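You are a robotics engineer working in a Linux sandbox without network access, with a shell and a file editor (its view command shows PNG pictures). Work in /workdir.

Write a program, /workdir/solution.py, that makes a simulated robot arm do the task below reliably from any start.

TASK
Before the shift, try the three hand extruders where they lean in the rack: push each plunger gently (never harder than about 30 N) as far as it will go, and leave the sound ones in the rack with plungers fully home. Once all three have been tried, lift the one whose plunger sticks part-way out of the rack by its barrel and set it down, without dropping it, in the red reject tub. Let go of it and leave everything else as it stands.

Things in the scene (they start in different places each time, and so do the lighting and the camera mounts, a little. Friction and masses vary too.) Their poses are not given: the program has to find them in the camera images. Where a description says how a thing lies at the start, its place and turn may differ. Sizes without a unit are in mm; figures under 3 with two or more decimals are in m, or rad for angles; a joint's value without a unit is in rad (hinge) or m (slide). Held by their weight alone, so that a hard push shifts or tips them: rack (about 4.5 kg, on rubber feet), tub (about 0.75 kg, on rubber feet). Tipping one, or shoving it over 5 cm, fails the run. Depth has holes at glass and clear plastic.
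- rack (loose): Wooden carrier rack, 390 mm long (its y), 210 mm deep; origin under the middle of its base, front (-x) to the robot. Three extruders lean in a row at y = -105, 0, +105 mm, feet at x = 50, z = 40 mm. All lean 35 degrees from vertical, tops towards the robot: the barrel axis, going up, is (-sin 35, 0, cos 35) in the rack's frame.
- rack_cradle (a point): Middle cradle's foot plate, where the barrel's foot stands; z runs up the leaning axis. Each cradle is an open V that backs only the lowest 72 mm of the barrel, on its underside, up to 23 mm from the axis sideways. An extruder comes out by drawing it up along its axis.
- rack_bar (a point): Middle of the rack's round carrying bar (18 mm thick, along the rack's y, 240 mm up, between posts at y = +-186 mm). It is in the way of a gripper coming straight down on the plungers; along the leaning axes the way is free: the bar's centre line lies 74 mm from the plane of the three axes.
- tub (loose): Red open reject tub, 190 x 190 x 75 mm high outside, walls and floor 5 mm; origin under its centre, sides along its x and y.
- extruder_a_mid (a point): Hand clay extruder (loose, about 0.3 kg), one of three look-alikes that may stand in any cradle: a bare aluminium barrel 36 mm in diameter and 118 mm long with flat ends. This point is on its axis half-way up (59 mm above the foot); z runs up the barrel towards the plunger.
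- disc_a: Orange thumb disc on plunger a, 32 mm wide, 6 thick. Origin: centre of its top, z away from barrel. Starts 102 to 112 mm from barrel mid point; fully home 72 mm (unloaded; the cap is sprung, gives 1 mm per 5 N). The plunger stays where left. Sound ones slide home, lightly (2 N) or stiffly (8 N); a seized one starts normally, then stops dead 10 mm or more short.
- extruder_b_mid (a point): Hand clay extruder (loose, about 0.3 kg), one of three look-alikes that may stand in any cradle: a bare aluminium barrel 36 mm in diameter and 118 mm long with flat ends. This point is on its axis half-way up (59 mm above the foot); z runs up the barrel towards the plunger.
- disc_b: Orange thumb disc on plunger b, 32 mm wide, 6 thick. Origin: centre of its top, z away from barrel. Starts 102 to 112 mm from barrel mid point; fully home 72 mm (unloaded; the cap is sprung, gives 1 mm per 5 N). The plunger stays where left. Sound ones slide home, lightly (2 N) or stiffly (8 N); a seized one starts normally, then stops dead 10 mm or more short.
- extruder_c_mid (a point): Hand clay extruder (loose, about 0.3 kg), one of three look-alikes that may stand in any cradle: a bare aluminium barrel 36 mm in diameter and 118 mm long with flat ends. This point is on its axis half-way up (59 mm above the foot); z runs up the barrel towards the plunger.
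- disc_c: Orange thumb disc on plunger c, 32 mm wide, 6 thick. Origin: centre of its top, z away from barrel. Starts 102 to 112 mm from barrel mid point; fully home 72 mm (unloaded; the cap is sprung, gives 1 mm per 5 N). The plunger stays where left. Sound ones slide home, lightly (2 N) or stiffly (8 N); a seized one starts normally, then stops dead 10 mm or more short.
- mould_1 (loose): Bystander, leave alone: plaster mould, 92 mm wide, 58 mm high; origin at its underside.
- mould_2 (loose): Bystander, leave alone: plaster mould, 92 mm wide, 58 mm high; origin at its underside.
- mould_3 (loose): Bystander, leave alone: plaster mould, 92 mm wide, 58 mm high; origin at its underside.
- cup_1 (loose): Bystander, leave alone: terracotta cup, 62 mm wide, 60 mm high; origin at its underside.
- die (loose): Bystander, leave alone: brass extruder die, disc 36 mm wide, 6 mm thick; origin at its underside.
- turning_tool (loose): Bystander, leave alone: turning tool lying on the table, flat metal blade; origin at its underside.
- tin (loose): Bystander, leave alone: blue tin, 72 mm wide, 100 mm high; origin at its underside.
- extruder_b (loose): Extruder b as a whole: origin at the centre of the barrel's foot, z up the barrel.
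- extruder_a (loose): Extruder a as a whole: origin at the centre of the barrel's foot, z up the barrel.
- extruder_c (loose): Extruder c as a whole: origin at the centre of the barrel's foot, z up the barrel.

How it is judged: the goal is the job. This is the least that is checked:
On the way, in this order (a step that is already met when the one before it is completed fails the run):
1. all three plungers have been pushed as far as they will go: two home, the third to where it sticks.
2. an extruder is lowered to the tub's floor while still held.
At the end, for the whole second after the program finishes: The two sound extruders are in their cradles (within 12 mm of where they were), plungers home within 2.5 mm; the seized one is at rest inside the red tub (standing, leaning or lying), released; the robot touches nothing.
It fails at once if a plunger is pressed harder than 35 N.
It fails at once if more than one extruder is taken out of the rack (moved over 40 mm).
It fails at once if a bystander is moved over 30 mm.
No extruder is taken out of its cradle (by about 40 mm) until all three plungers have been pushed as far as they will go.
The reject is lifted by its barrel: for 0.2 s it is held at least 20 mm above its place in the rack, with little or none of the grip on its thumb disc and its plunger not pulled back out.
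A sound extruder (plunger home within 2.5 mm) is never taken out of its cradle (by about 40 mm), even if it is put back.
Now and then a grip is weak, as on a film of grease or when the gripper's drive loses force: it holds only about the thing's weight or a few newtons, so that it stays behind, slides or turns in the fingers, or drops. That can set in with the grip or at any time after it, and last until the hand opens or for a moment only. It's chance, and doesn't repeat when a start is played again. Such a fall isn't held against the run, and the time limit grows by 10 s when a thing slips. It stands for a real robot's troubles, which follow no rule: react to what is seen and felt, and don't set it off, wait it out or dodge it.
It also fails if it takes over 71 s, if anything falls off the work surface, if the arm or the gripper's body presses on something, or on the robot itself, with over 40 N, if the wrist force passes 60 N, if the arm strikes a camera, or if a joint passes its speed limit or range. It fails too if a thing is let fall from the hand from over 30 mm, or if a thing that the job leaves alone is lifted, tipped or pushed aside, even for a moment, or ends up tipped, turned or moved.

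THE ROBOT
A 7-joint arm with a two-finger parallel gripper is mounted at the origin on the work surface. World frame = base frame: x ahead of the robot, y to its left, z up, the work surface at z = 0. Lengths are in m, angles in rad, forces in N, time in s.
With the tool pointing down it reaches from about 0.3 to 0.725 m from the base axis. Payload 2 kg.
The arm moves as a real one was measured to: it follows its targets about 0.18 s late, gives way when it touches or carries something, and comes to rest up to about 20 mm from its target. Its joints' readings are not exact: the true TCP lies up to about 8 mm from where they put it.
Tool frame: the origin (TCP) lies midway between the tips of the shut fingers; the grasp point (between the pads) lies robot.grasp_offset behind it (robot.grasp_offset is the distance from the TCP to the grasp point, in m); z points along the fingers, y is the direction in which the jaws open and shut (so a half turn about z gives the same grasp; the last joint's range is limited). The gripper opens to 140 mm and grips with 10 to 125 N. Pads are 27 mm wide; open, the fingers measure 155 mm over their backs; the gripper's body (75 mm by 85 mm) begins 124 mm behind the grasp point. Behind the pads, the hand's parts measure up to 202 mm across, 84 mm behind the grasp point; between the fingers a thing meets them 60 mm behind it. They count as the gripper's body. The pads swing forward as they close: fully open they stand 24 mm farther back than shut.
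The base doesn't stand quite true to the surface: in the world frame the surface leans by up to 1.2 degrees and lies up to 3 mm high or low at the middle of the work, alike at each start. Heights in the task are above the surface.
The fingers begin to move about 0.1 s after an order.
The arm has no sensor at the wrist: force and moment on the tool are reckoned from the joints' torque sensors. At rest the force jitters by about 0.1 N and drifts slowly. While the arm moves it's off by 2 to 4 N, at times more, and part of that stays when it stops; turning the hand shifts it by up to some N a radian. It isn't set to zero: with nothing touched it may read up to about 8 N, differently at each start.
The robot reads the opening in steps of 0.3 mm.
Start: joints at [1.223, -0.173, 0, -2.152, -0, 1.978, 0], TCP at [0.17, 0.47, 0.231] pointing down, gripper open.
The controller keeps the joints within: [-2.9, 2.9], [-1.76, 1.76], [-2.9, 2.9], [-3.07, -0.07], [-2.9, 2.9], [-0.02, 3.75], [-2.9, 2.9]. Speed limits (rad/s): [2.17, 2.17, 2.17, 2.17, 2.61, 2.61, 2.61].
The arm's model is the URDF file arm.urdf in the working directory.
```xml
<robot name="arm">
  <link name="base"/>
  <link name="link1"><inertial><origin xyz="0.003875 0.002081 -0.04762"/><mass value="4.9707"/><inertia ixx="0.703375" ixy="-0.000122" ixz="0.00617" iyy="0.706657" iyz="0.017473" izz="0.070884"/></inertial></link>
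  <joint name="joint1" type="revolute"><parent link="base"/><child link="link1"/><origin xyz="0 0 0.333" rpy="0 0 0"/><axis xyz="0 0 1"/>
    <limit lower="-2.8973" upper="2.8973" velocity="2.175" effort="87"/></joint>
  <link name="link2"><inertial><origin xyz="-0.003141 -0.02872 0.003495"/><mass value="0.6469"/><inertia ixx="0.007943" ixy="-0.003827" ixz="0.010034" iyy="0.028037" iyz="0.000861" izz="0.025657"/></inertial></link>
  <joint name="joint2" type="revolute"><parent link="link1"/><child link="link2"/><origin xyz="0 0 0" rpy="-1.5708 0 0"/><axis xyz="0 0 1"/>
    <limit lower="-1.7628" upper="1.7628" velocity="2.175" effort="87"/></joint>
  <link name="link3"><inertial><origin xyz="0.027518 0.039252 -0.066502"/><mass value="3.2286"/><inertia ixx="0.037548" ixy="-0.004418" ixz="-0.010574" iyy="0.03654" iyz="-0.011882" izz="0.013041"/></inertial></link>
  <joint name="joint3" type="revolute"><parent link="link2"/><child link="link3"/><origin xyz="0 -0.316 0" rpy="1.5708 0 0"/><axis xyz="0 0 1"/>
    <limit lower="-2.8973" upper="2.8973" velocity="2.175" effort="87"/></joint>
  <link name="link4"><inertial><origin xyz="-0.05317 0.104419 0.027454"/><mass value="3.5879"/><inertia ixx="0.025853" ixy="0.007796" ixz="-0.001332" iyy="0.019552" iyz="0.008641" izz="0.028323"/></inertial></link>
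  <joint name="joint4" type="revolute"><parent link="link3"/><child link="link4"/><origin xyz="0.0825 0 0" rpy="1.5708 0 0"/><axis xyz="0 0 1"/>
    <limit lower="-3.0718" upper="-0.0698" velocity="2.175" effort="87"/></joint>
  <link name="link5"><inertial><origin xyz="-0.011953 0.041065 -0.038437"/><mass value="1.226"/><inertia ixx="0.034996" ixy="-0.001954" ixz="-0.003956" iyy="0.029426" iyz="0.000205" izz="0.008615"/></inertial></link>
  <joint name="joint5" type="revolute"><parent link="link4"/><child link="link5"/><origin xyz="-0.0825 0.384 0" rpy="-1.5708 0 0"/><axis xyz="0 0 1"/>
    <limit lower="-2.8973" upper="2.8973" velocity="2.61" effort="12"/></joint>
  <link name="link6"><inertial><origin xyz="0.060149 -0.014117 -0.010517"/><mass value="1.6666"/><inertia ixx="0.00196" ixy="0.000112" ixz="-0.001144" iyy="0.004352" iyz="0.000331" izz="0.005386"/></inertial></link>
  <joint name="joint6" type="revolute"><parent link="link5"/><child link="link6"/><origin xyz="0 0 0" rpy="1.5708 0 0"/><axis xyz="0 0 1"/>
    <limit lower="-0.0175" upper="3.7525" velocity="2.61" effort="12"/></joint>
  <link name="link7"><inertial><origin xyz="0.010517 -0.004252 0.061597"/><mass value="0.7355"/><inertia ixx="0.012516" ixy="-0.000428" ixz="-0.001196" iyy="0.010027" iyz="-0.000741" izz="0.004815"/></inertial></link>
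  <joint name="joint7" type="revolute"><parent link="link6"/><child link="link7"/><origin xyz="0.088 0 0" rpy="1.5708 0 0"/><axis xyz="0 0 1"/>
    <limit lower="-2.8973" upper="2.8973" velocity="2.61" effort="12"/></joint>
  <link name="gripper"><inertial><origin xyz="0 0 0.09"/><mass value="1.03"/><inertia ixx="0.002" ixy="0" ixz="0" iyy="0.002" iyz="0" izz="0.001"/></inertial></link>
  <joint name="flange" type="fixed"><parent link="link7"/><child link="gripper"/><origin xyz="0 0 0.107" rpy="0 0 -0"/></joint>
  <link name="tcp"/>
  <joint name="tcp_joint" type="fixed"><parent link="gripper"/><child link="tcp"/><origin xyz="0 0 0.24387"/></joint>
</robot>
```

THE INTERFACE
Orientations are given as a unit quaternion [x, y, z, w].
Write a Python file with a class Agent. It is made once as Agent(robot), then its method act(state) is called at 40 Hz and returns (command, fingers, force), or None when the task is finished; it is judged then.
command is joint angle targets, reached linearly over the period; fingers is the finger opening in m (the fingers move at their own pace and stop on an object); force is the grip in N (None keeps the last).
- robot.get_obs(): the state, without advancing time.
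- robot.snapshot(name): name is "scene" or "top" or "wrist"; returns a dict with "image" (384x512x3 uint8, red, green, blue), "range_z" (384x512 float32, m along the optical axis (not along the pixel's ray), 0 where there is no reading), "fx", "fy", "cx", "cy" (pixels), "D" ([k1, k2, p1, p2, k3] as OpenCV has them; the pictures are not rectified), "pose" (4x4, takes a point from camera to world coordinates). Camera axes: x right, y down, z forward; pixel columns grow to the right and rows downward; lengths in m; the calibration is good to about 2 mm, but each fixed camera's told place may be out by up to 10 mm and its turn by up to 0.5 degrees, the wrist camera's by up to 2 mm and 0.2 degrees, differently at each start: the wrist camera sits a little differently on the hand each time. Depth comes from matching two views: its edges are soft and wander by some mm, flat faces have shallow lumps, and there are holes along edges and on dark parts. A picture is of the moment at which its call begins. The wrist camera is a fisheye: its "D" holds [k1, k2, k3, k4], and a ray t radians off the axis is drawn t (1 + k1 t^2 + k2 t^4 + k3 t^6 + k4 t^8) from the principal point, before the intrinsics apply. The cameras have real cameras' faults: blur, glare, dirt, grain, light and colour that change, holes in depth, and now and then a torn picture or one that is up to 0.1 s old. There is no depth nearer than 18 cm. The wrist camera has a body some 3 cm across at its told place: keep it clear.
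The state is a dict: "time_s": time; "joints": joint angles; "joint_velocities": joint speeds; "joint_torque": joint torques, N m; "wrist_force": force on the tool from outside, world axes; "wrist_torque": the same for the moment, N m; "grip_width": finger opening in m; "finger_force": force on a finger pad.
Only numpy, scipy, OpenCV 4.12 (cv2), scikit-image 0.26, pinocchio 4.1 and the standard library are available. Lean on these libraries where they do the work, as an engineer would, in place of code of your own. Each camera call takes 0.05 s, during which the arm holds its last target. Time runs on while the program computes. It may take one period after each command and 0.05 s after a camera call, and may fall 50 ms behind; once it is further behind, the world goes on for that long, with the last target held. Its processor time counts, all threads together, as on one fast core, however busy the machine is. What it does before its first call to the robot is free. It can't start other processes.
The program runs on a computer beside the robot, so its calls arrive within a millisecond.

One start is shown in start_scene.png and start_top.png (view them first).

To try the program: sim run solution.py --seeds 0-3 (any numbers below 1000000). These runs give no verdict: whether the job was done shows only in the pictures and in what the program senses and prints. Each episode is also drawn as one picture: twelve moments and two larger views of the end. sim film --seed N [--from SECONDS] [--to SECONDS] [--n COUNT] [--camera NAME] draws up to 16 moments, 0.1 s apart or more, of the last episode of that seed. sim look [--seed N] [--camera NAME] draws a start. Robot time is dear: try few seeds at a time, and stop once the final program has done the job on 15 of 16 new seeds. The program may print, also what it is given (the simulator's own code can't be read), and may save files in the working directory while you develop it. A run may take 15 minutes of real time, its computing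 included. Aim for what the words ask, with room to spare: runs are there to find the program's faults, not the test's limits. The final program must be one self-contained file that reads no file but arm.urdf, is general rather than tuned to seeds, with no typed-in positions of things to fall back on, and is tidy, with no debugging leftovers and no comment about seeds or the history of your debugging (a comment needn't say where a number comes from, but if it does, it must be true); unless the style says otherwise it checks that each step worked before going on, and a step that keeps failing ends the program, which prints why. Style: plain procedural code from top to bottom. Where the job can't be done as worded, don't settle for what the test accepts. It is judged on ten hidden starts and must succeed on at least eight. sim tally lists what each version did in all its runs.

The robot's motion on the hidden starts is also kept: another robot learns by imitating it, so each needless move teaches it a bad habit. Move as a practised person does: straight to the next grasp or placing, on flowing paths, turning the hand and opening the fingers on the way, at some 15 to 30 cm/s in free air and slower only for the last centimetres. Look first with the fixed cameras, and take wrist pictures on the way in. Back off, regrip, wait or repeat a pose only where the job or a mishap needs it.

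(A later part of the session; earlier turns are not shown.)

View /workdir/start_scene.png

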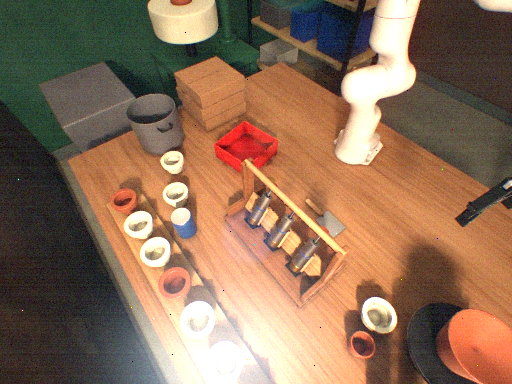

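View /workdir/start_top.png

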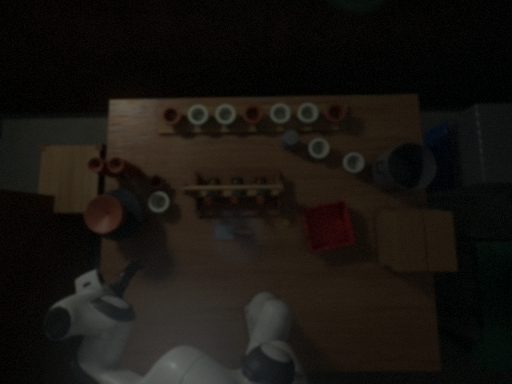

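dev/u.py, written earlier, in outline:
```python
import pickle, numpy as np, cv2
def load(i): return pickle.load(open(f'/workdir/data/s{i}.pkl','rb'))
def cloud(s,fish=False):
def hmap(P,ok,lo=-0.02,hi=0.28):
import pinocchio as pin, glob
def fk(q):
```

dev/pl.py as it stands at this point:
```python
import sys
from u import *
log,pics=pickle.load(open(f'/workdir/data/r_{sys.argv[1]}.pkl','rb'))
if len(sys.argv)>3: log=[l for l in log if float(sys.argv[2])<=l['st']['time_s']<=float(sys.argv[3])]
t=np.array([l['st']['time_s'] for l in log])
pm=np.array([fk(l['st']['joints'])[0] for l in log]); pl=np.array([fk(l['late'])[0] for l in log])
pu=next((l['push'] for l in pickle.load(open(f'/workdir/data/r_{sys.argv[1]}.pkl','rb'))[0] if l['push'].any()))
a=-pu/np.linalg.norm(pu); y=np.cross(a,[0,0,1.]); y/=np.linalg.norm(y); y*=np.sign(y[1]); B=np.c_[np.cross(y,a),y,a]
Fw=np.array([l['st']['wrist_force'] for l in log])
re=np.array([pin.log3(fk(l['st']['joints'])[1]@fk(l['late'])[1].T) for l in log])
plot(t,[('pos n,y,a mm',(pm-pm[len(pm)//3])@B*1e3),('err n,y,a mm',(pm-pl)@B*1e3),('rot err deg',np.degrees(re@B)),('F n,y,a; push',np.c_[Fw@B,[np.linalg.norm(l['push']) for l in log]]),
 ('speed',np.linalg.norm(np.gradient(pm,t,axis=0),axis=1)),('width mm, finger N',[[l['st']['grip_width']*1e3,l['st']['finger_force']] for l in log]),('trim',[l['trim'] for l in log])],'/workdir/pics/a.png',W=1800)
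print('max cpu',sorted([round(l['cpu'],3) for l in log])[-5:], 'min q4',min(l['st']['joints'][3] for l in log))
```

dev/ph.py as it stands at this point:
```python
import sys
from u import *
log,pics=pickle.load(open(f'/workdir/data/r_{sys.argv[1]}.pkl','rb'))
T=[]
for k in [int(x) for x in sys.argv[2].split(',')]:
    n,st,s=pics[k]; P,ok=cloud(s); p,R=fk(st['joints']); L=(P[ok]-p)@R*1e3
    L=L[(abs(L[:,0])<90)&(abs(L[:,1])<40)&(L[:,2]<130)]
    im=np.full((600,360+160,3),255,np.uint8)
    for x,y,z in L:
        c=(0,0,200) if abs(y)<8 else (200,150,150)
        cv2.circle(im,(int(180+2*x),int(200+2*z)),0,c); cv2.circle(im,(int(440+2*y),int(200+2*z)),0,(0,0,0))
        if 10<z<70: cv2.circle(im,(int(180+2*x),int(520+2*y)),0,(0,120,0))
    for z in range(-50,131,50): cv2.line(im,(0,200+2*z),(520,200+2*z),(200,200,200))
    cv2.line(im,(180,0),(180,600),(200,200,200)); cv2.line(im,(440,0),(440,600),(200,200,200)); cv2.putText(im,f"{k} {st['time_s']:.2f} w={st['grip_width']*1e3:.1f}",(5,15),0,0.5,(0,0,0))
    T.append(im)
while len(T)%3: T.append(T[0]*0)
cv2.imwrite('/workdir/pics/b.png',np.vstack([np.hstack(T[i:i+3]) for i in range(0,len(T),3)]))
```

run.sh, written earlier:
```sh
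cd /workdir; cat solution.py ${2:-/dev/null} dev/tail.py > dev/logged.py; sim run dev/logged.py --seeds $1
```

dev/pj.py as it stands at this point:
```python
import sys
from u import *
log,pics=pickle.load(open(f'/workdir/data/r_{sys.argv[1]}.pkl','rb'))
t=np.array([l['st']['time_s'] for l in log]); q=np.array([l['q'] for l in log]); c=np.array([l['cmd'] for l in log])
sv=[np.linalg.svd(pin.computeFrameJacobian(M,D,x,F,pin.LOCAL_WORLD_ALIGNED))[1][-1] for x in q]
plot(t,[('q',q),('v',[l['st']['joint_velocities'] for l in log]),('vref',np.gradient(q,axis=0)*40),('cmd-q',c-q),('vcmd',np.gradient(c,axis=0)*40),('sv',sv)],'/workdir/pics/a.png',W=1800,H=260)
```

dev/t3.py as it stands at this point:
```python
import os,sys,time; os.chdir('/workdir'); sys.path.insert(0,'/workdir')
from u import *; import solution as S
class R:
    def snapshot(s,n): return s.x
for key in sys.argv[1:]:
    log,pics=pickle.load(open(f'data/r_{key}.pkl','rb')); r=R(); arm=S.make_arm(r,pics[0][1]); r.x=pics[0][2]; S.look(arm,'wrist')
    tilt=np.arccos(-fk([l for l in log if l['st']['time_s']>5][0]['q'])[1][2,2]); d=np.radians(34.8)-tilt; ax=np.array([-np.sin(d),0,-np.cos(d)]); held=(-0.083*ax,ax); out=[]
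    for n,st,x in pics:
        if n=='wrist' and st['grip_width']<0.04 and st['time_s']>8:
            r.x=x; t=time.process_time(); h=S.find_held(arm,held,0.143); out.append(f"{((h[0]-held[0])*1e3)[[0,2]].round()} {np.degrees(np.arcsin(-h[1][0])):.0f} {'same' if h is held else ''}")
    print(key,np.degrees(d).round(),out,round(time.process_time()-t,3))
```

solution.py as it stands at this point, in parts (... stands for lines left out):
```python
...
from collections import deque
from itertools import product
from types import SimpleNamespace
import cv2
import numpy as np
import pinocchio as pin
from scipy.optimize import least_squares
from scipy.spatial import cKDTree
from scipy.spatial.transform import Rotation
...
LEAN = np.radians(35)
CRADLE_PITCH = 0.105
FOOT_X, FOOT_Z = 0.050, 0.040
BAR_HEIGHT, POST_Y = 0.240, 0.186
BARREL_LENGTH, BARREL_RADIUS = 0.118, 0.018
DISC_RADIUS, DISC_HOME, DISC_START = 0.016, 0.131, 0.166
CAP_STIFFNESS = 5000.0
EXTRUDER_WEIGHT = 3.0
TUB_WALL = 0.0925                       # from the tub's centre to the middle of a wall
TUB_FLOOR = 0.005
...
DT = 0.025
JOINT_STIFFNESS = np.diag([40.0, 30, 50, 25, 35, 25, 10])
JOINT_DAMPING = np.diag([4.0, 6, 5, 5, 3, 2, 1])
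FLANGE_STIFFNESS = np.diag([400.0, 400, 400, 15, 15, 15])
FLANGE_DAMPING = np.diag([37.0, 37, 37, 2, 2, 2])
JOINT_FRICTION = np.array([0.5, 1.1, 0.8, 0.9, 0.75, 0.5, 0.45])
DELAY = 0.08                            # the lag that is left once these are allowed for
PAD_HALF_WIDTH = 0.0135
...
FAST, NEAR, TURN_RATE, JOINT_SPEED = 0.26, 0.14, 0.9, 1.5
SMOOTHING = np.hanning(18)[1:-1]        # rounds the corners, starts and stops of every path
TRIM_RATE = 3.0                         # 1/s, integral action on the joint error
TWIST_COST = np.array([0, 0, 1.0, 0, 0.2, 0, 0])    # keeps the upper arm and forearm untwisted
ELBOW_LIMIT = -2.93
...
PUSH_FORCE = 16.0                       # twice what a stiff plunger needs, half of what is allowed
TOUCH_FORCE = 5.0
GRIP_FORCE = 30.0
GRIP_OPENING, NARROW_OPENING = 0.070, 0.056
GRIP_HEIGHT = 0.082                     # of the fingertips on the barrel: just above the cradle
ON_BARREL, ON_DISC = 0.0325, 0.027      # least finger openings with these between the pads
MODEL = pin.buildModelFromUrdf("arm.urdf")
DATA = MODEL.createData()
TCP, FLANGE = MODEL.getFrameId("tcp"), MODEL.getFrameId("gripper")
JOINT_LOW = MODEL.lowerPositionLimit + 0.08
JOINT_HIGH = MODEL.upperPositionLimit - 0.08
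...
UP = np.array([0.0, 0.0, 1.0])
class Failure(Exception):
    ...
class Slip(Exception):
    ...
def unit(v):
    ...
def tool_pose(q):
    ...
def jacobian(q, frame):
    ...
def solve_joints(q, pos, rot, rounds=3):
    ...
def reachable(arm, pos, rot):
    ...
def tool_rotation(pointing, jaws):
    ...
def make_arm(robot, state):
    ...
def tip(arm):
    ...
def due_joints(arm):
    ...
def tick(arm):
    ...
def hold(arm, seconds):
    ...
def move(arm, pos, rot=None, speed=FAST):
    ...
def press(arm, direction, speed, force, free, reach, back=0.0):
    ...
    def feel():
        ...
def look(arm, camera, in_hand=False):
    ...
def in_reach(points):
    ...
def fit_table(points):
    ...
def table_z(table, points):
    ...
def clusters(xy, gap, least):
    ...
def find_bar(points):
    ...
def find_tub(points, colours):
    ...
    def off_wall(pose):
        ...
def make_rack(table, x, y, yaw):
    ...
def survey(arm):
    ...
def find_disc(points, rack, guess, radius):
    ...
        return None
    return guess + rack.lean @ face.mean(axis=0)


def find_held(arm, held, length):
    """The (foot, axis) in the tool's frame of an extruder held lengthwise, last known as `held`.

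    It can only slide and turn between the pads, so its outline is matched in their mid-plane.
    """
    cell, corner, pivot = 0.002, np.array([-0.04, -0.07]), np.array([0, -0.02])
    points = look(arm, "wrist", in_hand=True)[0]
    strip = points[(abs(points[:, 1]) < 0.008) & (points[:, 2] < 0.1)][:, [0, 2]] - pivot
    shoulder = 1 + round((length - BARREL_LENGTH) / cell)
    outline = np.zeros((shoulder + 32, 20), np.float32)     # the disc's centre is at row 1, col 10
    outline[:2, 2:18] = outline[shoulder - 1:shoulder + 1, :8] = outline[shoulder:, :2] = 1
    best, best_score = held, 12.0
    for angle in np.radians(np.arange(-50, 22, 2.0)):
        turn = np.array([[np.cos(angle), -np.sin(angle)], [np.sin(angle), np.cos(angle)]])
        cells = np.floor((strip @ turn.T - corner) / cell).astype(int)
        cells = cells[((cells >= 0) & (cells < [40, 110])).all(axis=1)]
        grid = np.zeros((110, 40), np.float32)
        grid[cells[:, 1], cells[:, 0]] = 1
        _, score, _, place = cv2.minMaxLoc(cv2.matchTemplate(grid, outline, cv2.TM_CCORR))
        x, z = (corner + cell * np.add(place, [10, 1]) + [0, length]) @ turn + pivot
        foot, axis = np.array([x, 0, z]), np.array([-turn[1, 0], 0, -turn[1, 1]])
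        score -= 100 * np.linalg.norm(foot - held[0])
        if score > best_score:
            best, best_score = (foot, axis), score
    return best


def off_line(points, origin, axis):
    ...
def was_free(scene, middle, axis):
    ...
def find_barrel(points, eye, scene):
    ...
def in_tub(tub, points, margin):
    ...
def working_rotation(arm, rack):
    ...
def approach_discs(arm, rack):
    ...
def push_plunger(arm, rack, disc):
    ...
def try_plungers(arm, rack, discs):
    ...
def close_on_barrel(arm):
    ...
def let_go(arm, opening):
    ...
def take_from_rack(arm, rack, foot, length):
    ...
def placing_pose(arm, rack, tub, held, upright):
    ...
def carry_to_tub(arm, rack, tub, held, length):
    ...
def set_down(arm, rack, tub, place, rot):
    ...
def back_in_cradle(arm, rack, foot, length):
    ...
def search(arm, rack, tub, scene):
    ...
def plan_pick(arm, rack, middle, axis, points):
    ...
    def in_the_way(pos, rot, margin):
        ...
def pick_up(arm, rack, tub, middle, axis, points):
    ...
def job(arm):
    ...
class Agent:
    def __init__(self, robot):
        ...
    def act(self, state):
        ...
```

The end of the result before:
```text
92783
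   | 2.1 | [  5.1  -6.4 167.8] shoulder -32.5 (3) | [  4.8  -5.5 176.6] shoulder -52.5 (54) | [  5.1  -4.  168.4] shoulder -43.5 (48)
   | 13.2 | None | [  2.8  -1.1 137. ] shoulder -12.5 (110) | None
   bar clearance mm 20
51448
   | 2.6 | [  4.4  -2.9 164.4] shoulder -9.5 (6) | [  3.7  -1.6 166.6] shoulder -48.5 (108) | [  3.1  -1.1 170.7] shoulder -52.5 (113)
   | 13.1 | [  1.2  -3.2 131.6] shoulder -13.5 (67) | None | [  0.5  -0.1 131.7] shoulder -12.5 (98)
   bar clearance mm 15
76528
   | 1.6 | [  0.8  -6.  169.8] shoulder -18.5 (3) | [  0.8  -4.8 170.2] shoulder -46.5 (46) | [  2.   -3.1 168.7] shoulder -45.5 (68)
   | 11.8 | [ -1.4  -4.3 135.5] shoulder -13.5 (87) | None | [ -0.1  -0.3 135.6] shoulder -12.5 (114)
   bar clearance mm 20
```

```bash
cd /workdir; sim run solution.py --seeds 100-107
```

```text
seed 100: ran (19.2 s)
  peaks (forces smoothed over 0.04 s; joint_speed as a share of its limit): {'wrist_N': 20.09, 'joint_speed': 0.59}
  printed:
    The middle plunger sticks 12 mm short of home.
    The barrel has shifted in the fingers; allowing for it.
    Done: the reject is in the tub.
seed 101: ran (18.62 s, 0.05 s of it while the program computed)
  peaks (forces smoothed over 0.04 s; joint_speed as a share of its limit): {'wrist_N': 19.9, 'joint_speed': 0.59}
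  printed:
    The middle plunger sticks 12 mm short of home.
    The barrel has shifted in the fingers; allowing for it.
    Done: the reject is in the tub.
seed 102: ran (18.66 s, 0.06 s of it while the program computed)
  peaks (forces smoothed over 0.04 s; joint_speed as a share of its limit): {'wrist_N': 18.25, 'joint_speed': 0.59}
  printed:
    The middle plunger sticks 12 mm short of home.
    Done: the reject is in the tub.
seed 103: ran (17.07 s, 0.05 s of it while the program computed)
  peaks (forces smoothed over 0.04 s; joint_speed as a share of its limit): {'wrist_N': 19.37, 'joint_speed': 0.56}
  printed:
    The right plunger sticks 13 mm short of home.
    Done: the reject is in the tub.
seed 104: ran (19.45 s)
  peaks (forces smoothed over 0.04 s; joint_speed as a share of its limit): {'wrist_N': 19.08, 'joint_speed': 0.54}
  printed:
    The left plunger sticks 11 mm short of home.
    Done: the reject is in the tub.
seed 105: ran (18.95 s)
  peaks (forces smoothed over 0.04 s; joint_speed as a share of its limit): {'wrist_N': 19.28, 'joint_speed': 0.54}
  printed:
    The right plunger sticks 12 mm short of home.
    Done: the reject is in the tub.
seed 106: ran (19.82 s, 0.05 s of it while the program computed)
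  peaks (forces smoothed over 0.04 s; joint_speed as a share of its limit): {'wrist_N': 19.04, 'joint_speed': 0.54}
  printed:
    The left plunger sticks 12 mm short of home.
    Done: the reject is in the tub.
seed 107: ran (20.29 s, 0.07 s of it while the program computed)
  peaks (forces smoothed over 0.04 s; joint_speed as a share of its limit): {'wrist_N': 18.38, 'joint_speed': 0.54}
  printed:
    The left plunger sticks 13 mm short of home.
    Done: the reject is in the tub.
seed 100 drawn, picture: /workdir/pics/film_48_100.png
seed 101 drawn, picture: /workdir/pics/film_48_101.png
seed 102 drawn, picture: /workdir/pics/film_48_102.png
seed 103 drawn, picture: /workdir/pics/film_48_103.png
seed 104 drawn, picture: /workdir/pics/film_48_104.png
seed 105 drawn, picture: /workdir/pics/film_48_105.png
seed 106 drawn, picture: /workdir/pics/film_48_106.png
seed 107 drawn, picture: /workdir/pics/film_48_107.png
8 run
```

```bash
cd /workdir; cat > dev/ends.py <<'E'
import sys,cv2,numpy as np
T=[]
for f in sys.argv[1:]:
    im=cv2.imread(f); x=cv2.resize(np.hstack([im[450:675,900:1200].repeat(2,0).repeat(2,1),im[675:]]),None,fx=0.55,fy=0.55,interpolation=cv2.INTER_AREA); cv2.putText(x,f[-11:],(5,30),0,0.6,(0,255,255)); T.append(x)
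cv2.imwrite('/workdir/pics/a.png',np.vstack([np.hstack(T[i:i+2]) for i in range(0,len(T),2)]))
E
python dev/ends.py pics/film_48_10*.png; bash dev/run.sh 100-101
```

View /workdir/pics/a.png

```text
seed 100: ran (18.67 s)
  peaks (forces smoothed over 0.04 s; joint_speed as a share of its limit): {'wrist_N': 20.09, 'joint_speed': 0.59}
  printed:
    The middle plunger sticks 12 mm short of home.
    Done: the reject is in the tub.
    log 29763
seed 101: ran (24.3 s, 0.05 s of it while the program computed)
  peaks (forces smoothed over 0.04 s; joint_speed as a share of its limit): {'wrist_N': 19.89, 'joint_speed': 0.59}
  printed:
    The middle plunger sticks 12 mm short of home.
    At 14.8 s the barrel slid in the fingers.
    Done: the reject is in the tub.
    log 44974
seed 100 drawn, picture: /workdir/pics/film_50_100.png
seed 101 drawn, picture: /workdir/pics/film_50_101.png
2 run
```

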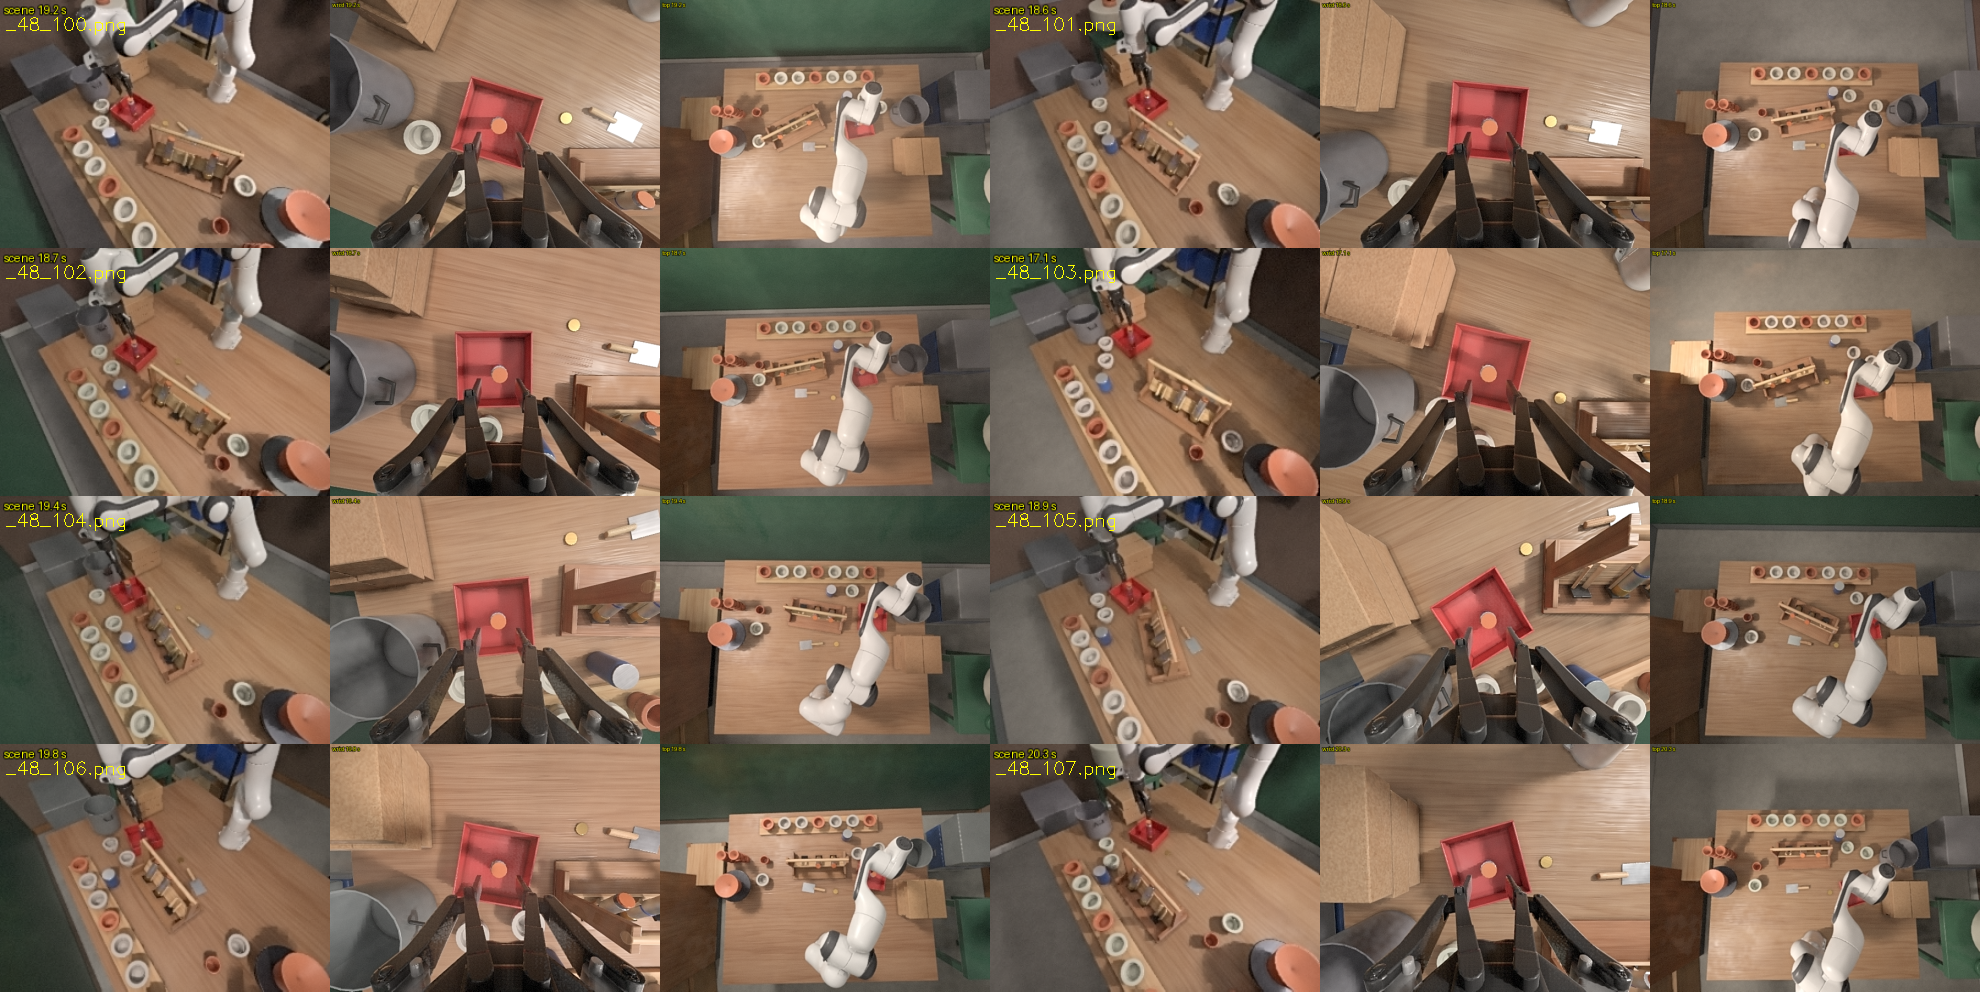

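```bash
cd /workdir/dev; sed -i 's/def snapshot(s,n): return s.x/def snapshot(s,n): return s.x\n    def get_obs(s): return None/' t3.py; python t3.py 44974 29763 92783 51448 76528; python -c "
from u import *
for k in ('44974','29763'):
  log,p=pickle.load(open('../data/r_%s.pkl'%k,'rb')); print([(i,round(x[1]['time_s'],2)) for i,x in enumerate(p)])"; python pl.py 44974 10 23
```

View /workdir/pics/a.png

```text
44974 9.0 ['[ 5. 24.] 10 ', '[-0.  2.] 8 ', '[1. 2.] 10 ', '[1. 0.] 10 '] 0.035
29763 9.0 ['[-2.  3.] 8 ', '[-2.  3.] 8 '] 0.044
92783 9.0 ['[-1. -2.] 10 ', '[-6.  1.] 6 '] 0.043
51448 11.0 ['[-3.  3.] 10 ', '[-1. 19.] 10 '] 0.034
76528 9.0 ['[-2.  1.] 8 ', '[-2.  1.] 8 '] 0.032
[(0, 0.0), (1, 0.05), (2, 0.1), (3, 1.88), (4, 2.02), (5, 12.28), (6, 12.32), (7, 16.35), (8, 18.65), (9, 20.15), (10, 22.9)]
[(0, 0.0), (1, 0.05), (2, 0.1), (3, 1.55), (4, 1.7), (5, 1.85), (6, 2.12), (7, 12.47), (8, 14.45), (9, 17.32)]
max cpu [0.002, 0.015, 0.015, 0.02, 0.031] min q4 -2.742433806895287
```

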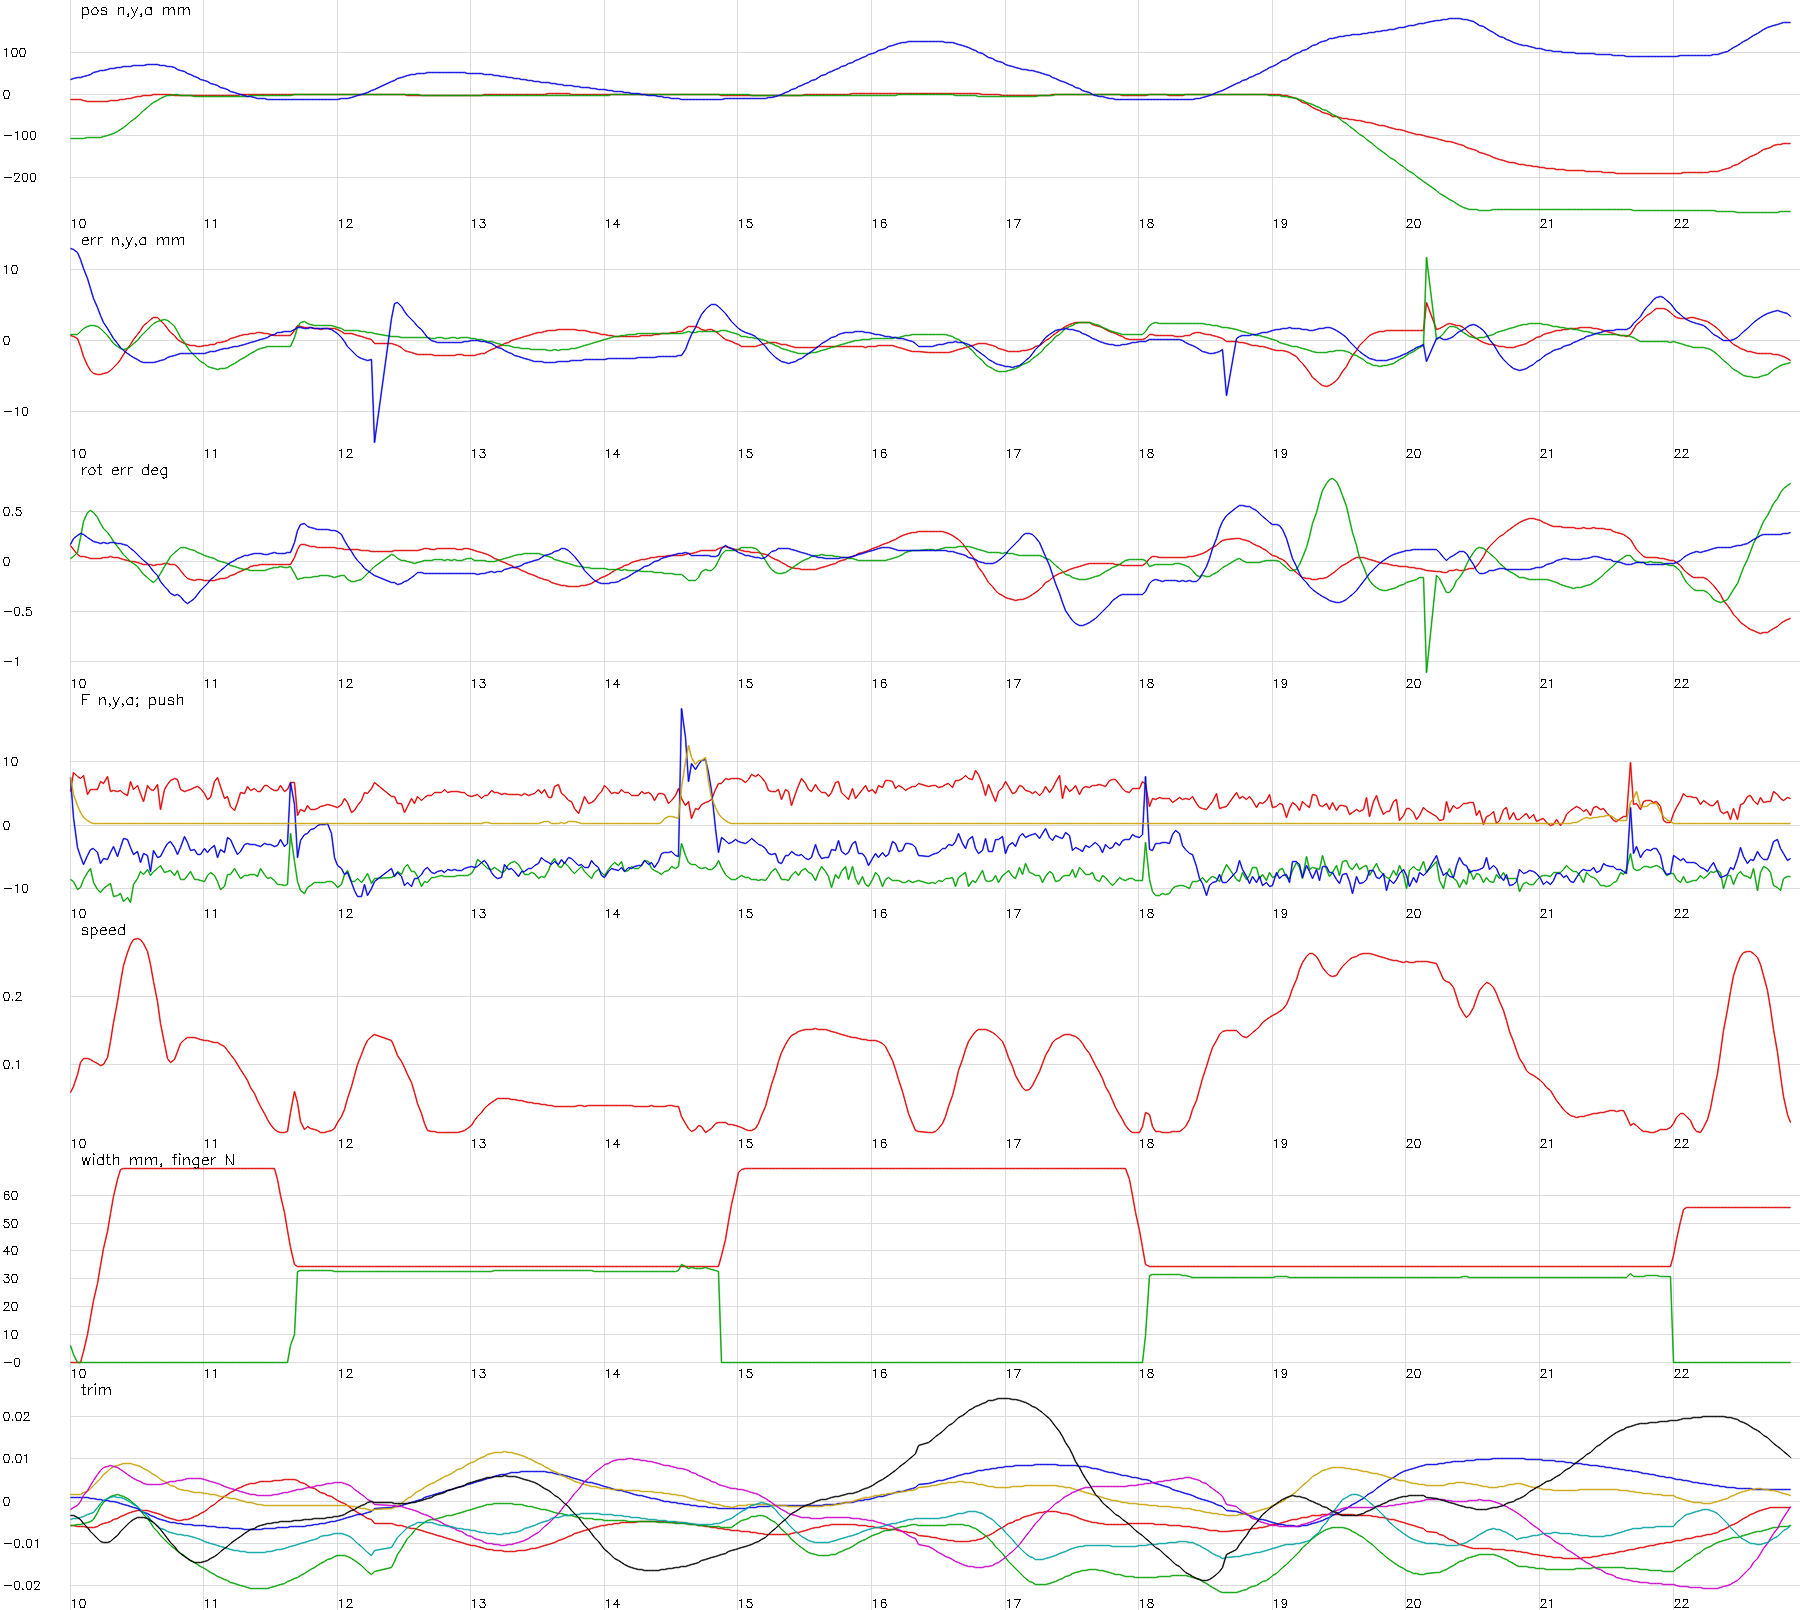

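```bash
cd /workdir; cat > dev/ed8.py <<'E'
s=open('solution.py').read()
def rep(a,b):
    global s
    assert a in s,a; s=s.replace(a,b)
rep('''        _, score, _, place = cv2.minMaxLoc(cv2.matchTemplate(grid, outline, cv2.TM_CCORR))
''','''        scores = cv2.matchTemplate(grid, outline, cv2.TM_CCORR)
        faces = cv2.matchTemplate(grid, outline[:2], cv2.TM_CCORR)[:len(scores)]
        scores[in_range:][faces[in_range:] < 14] = 0
        _, score, _, place = cv2.minMaxLoc(scores)
''')
rep('''    It can only slide and turn between the pads, so its outline is matched in their mid-plane.
''','''    It can only slide and turn between the pads, so its outline is matched in their mid-plane.
    The disc is too near for depth unless it has slid, and then its whole face has to show, lest
    the barrel's shoulder be taken for it.
''')
rep('''    best, best_score = held, 12.0
''','''    in_range = round((-0.048 - pivot[1] - corner[1]) / cell)
    best, best_score = held, 12.0
''')
open('solution.py','w').write(s)
E
python dev/ed8.py; cd dev; OPENBLAS_NUM_THREADS=1 python t3.py $(ls ../data/r_* | sed 's/.*r_//; s/.pkl//' | grep -v 24832); python ph.py 44974 5,6,8,9,9,9; cp ../pics/b.png ../pics/c.png;  python ph.py 50595 5,6,7
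```

View /workdir/pics/c.png

View /workdir/pics/b.png

```text
02158 4.0 ['[-2.  4.] 4 ', '[-2.  2.] 4 ', '[-2.  4.] 4 ', '[-2.  4.] 4 '] 0.013
29763 9.0 ['[-2.  3.] 8 ', '[-2.  3.] 8 '] 0.01
33563 2.0 ['[-2.  2.] 2 ', '[ 5. 13.] 14 '] 0.012
35356 0.0 ['[-0.  2.] 0 '] 0.014
35493 -0.0 ['[-2. -2.] 0 '] 0.014
44974 9.0 ['[2. 8.] 10 ', '[-0.  2.] 8 ', '[1. 2.] 10 ', '[1. 0.] 10 '] 0.012
48631 8.0 ['[-1.  2.] 8 ', '[-1.  2.] 8 '] 0.011
50595 12.0 ['[-2. 31.] 12 ', '[-3. 39.] 10 ', '[-2. -1.] 12 ', '[-2. -1.] 12 '] 0.01
51448 11.0 ['[-0.  0.] 12 ', '[-1. 19.] 10 '] 0.012
62403 6.0 ['[-2.  2.] 6 ', '[-2.  2.] 6 ', '[2. 2.] 8 ', '[2. 2.] 8 '] 0.011
76528 9.0 ['[-2.  1.] 8 ', '[-2.  1.] 8 '] 0.01
83881 0.0 ['[-2. -2.] 0 ', '[-2. -2.] 0 '] 0.011
87365 4.0 ['[-2.  2.] 4 '] 0.015
92783 9.0 ['[-1. -2.] 10 ', '[-6.  1.] 6 '] 0.01
97757 4.0 ['[-0.  4.] 4 ', '[-0.  4.] 4 ', '[-0.  4.] 4 ', '[-0.  4.] 4 '] 0.013
```

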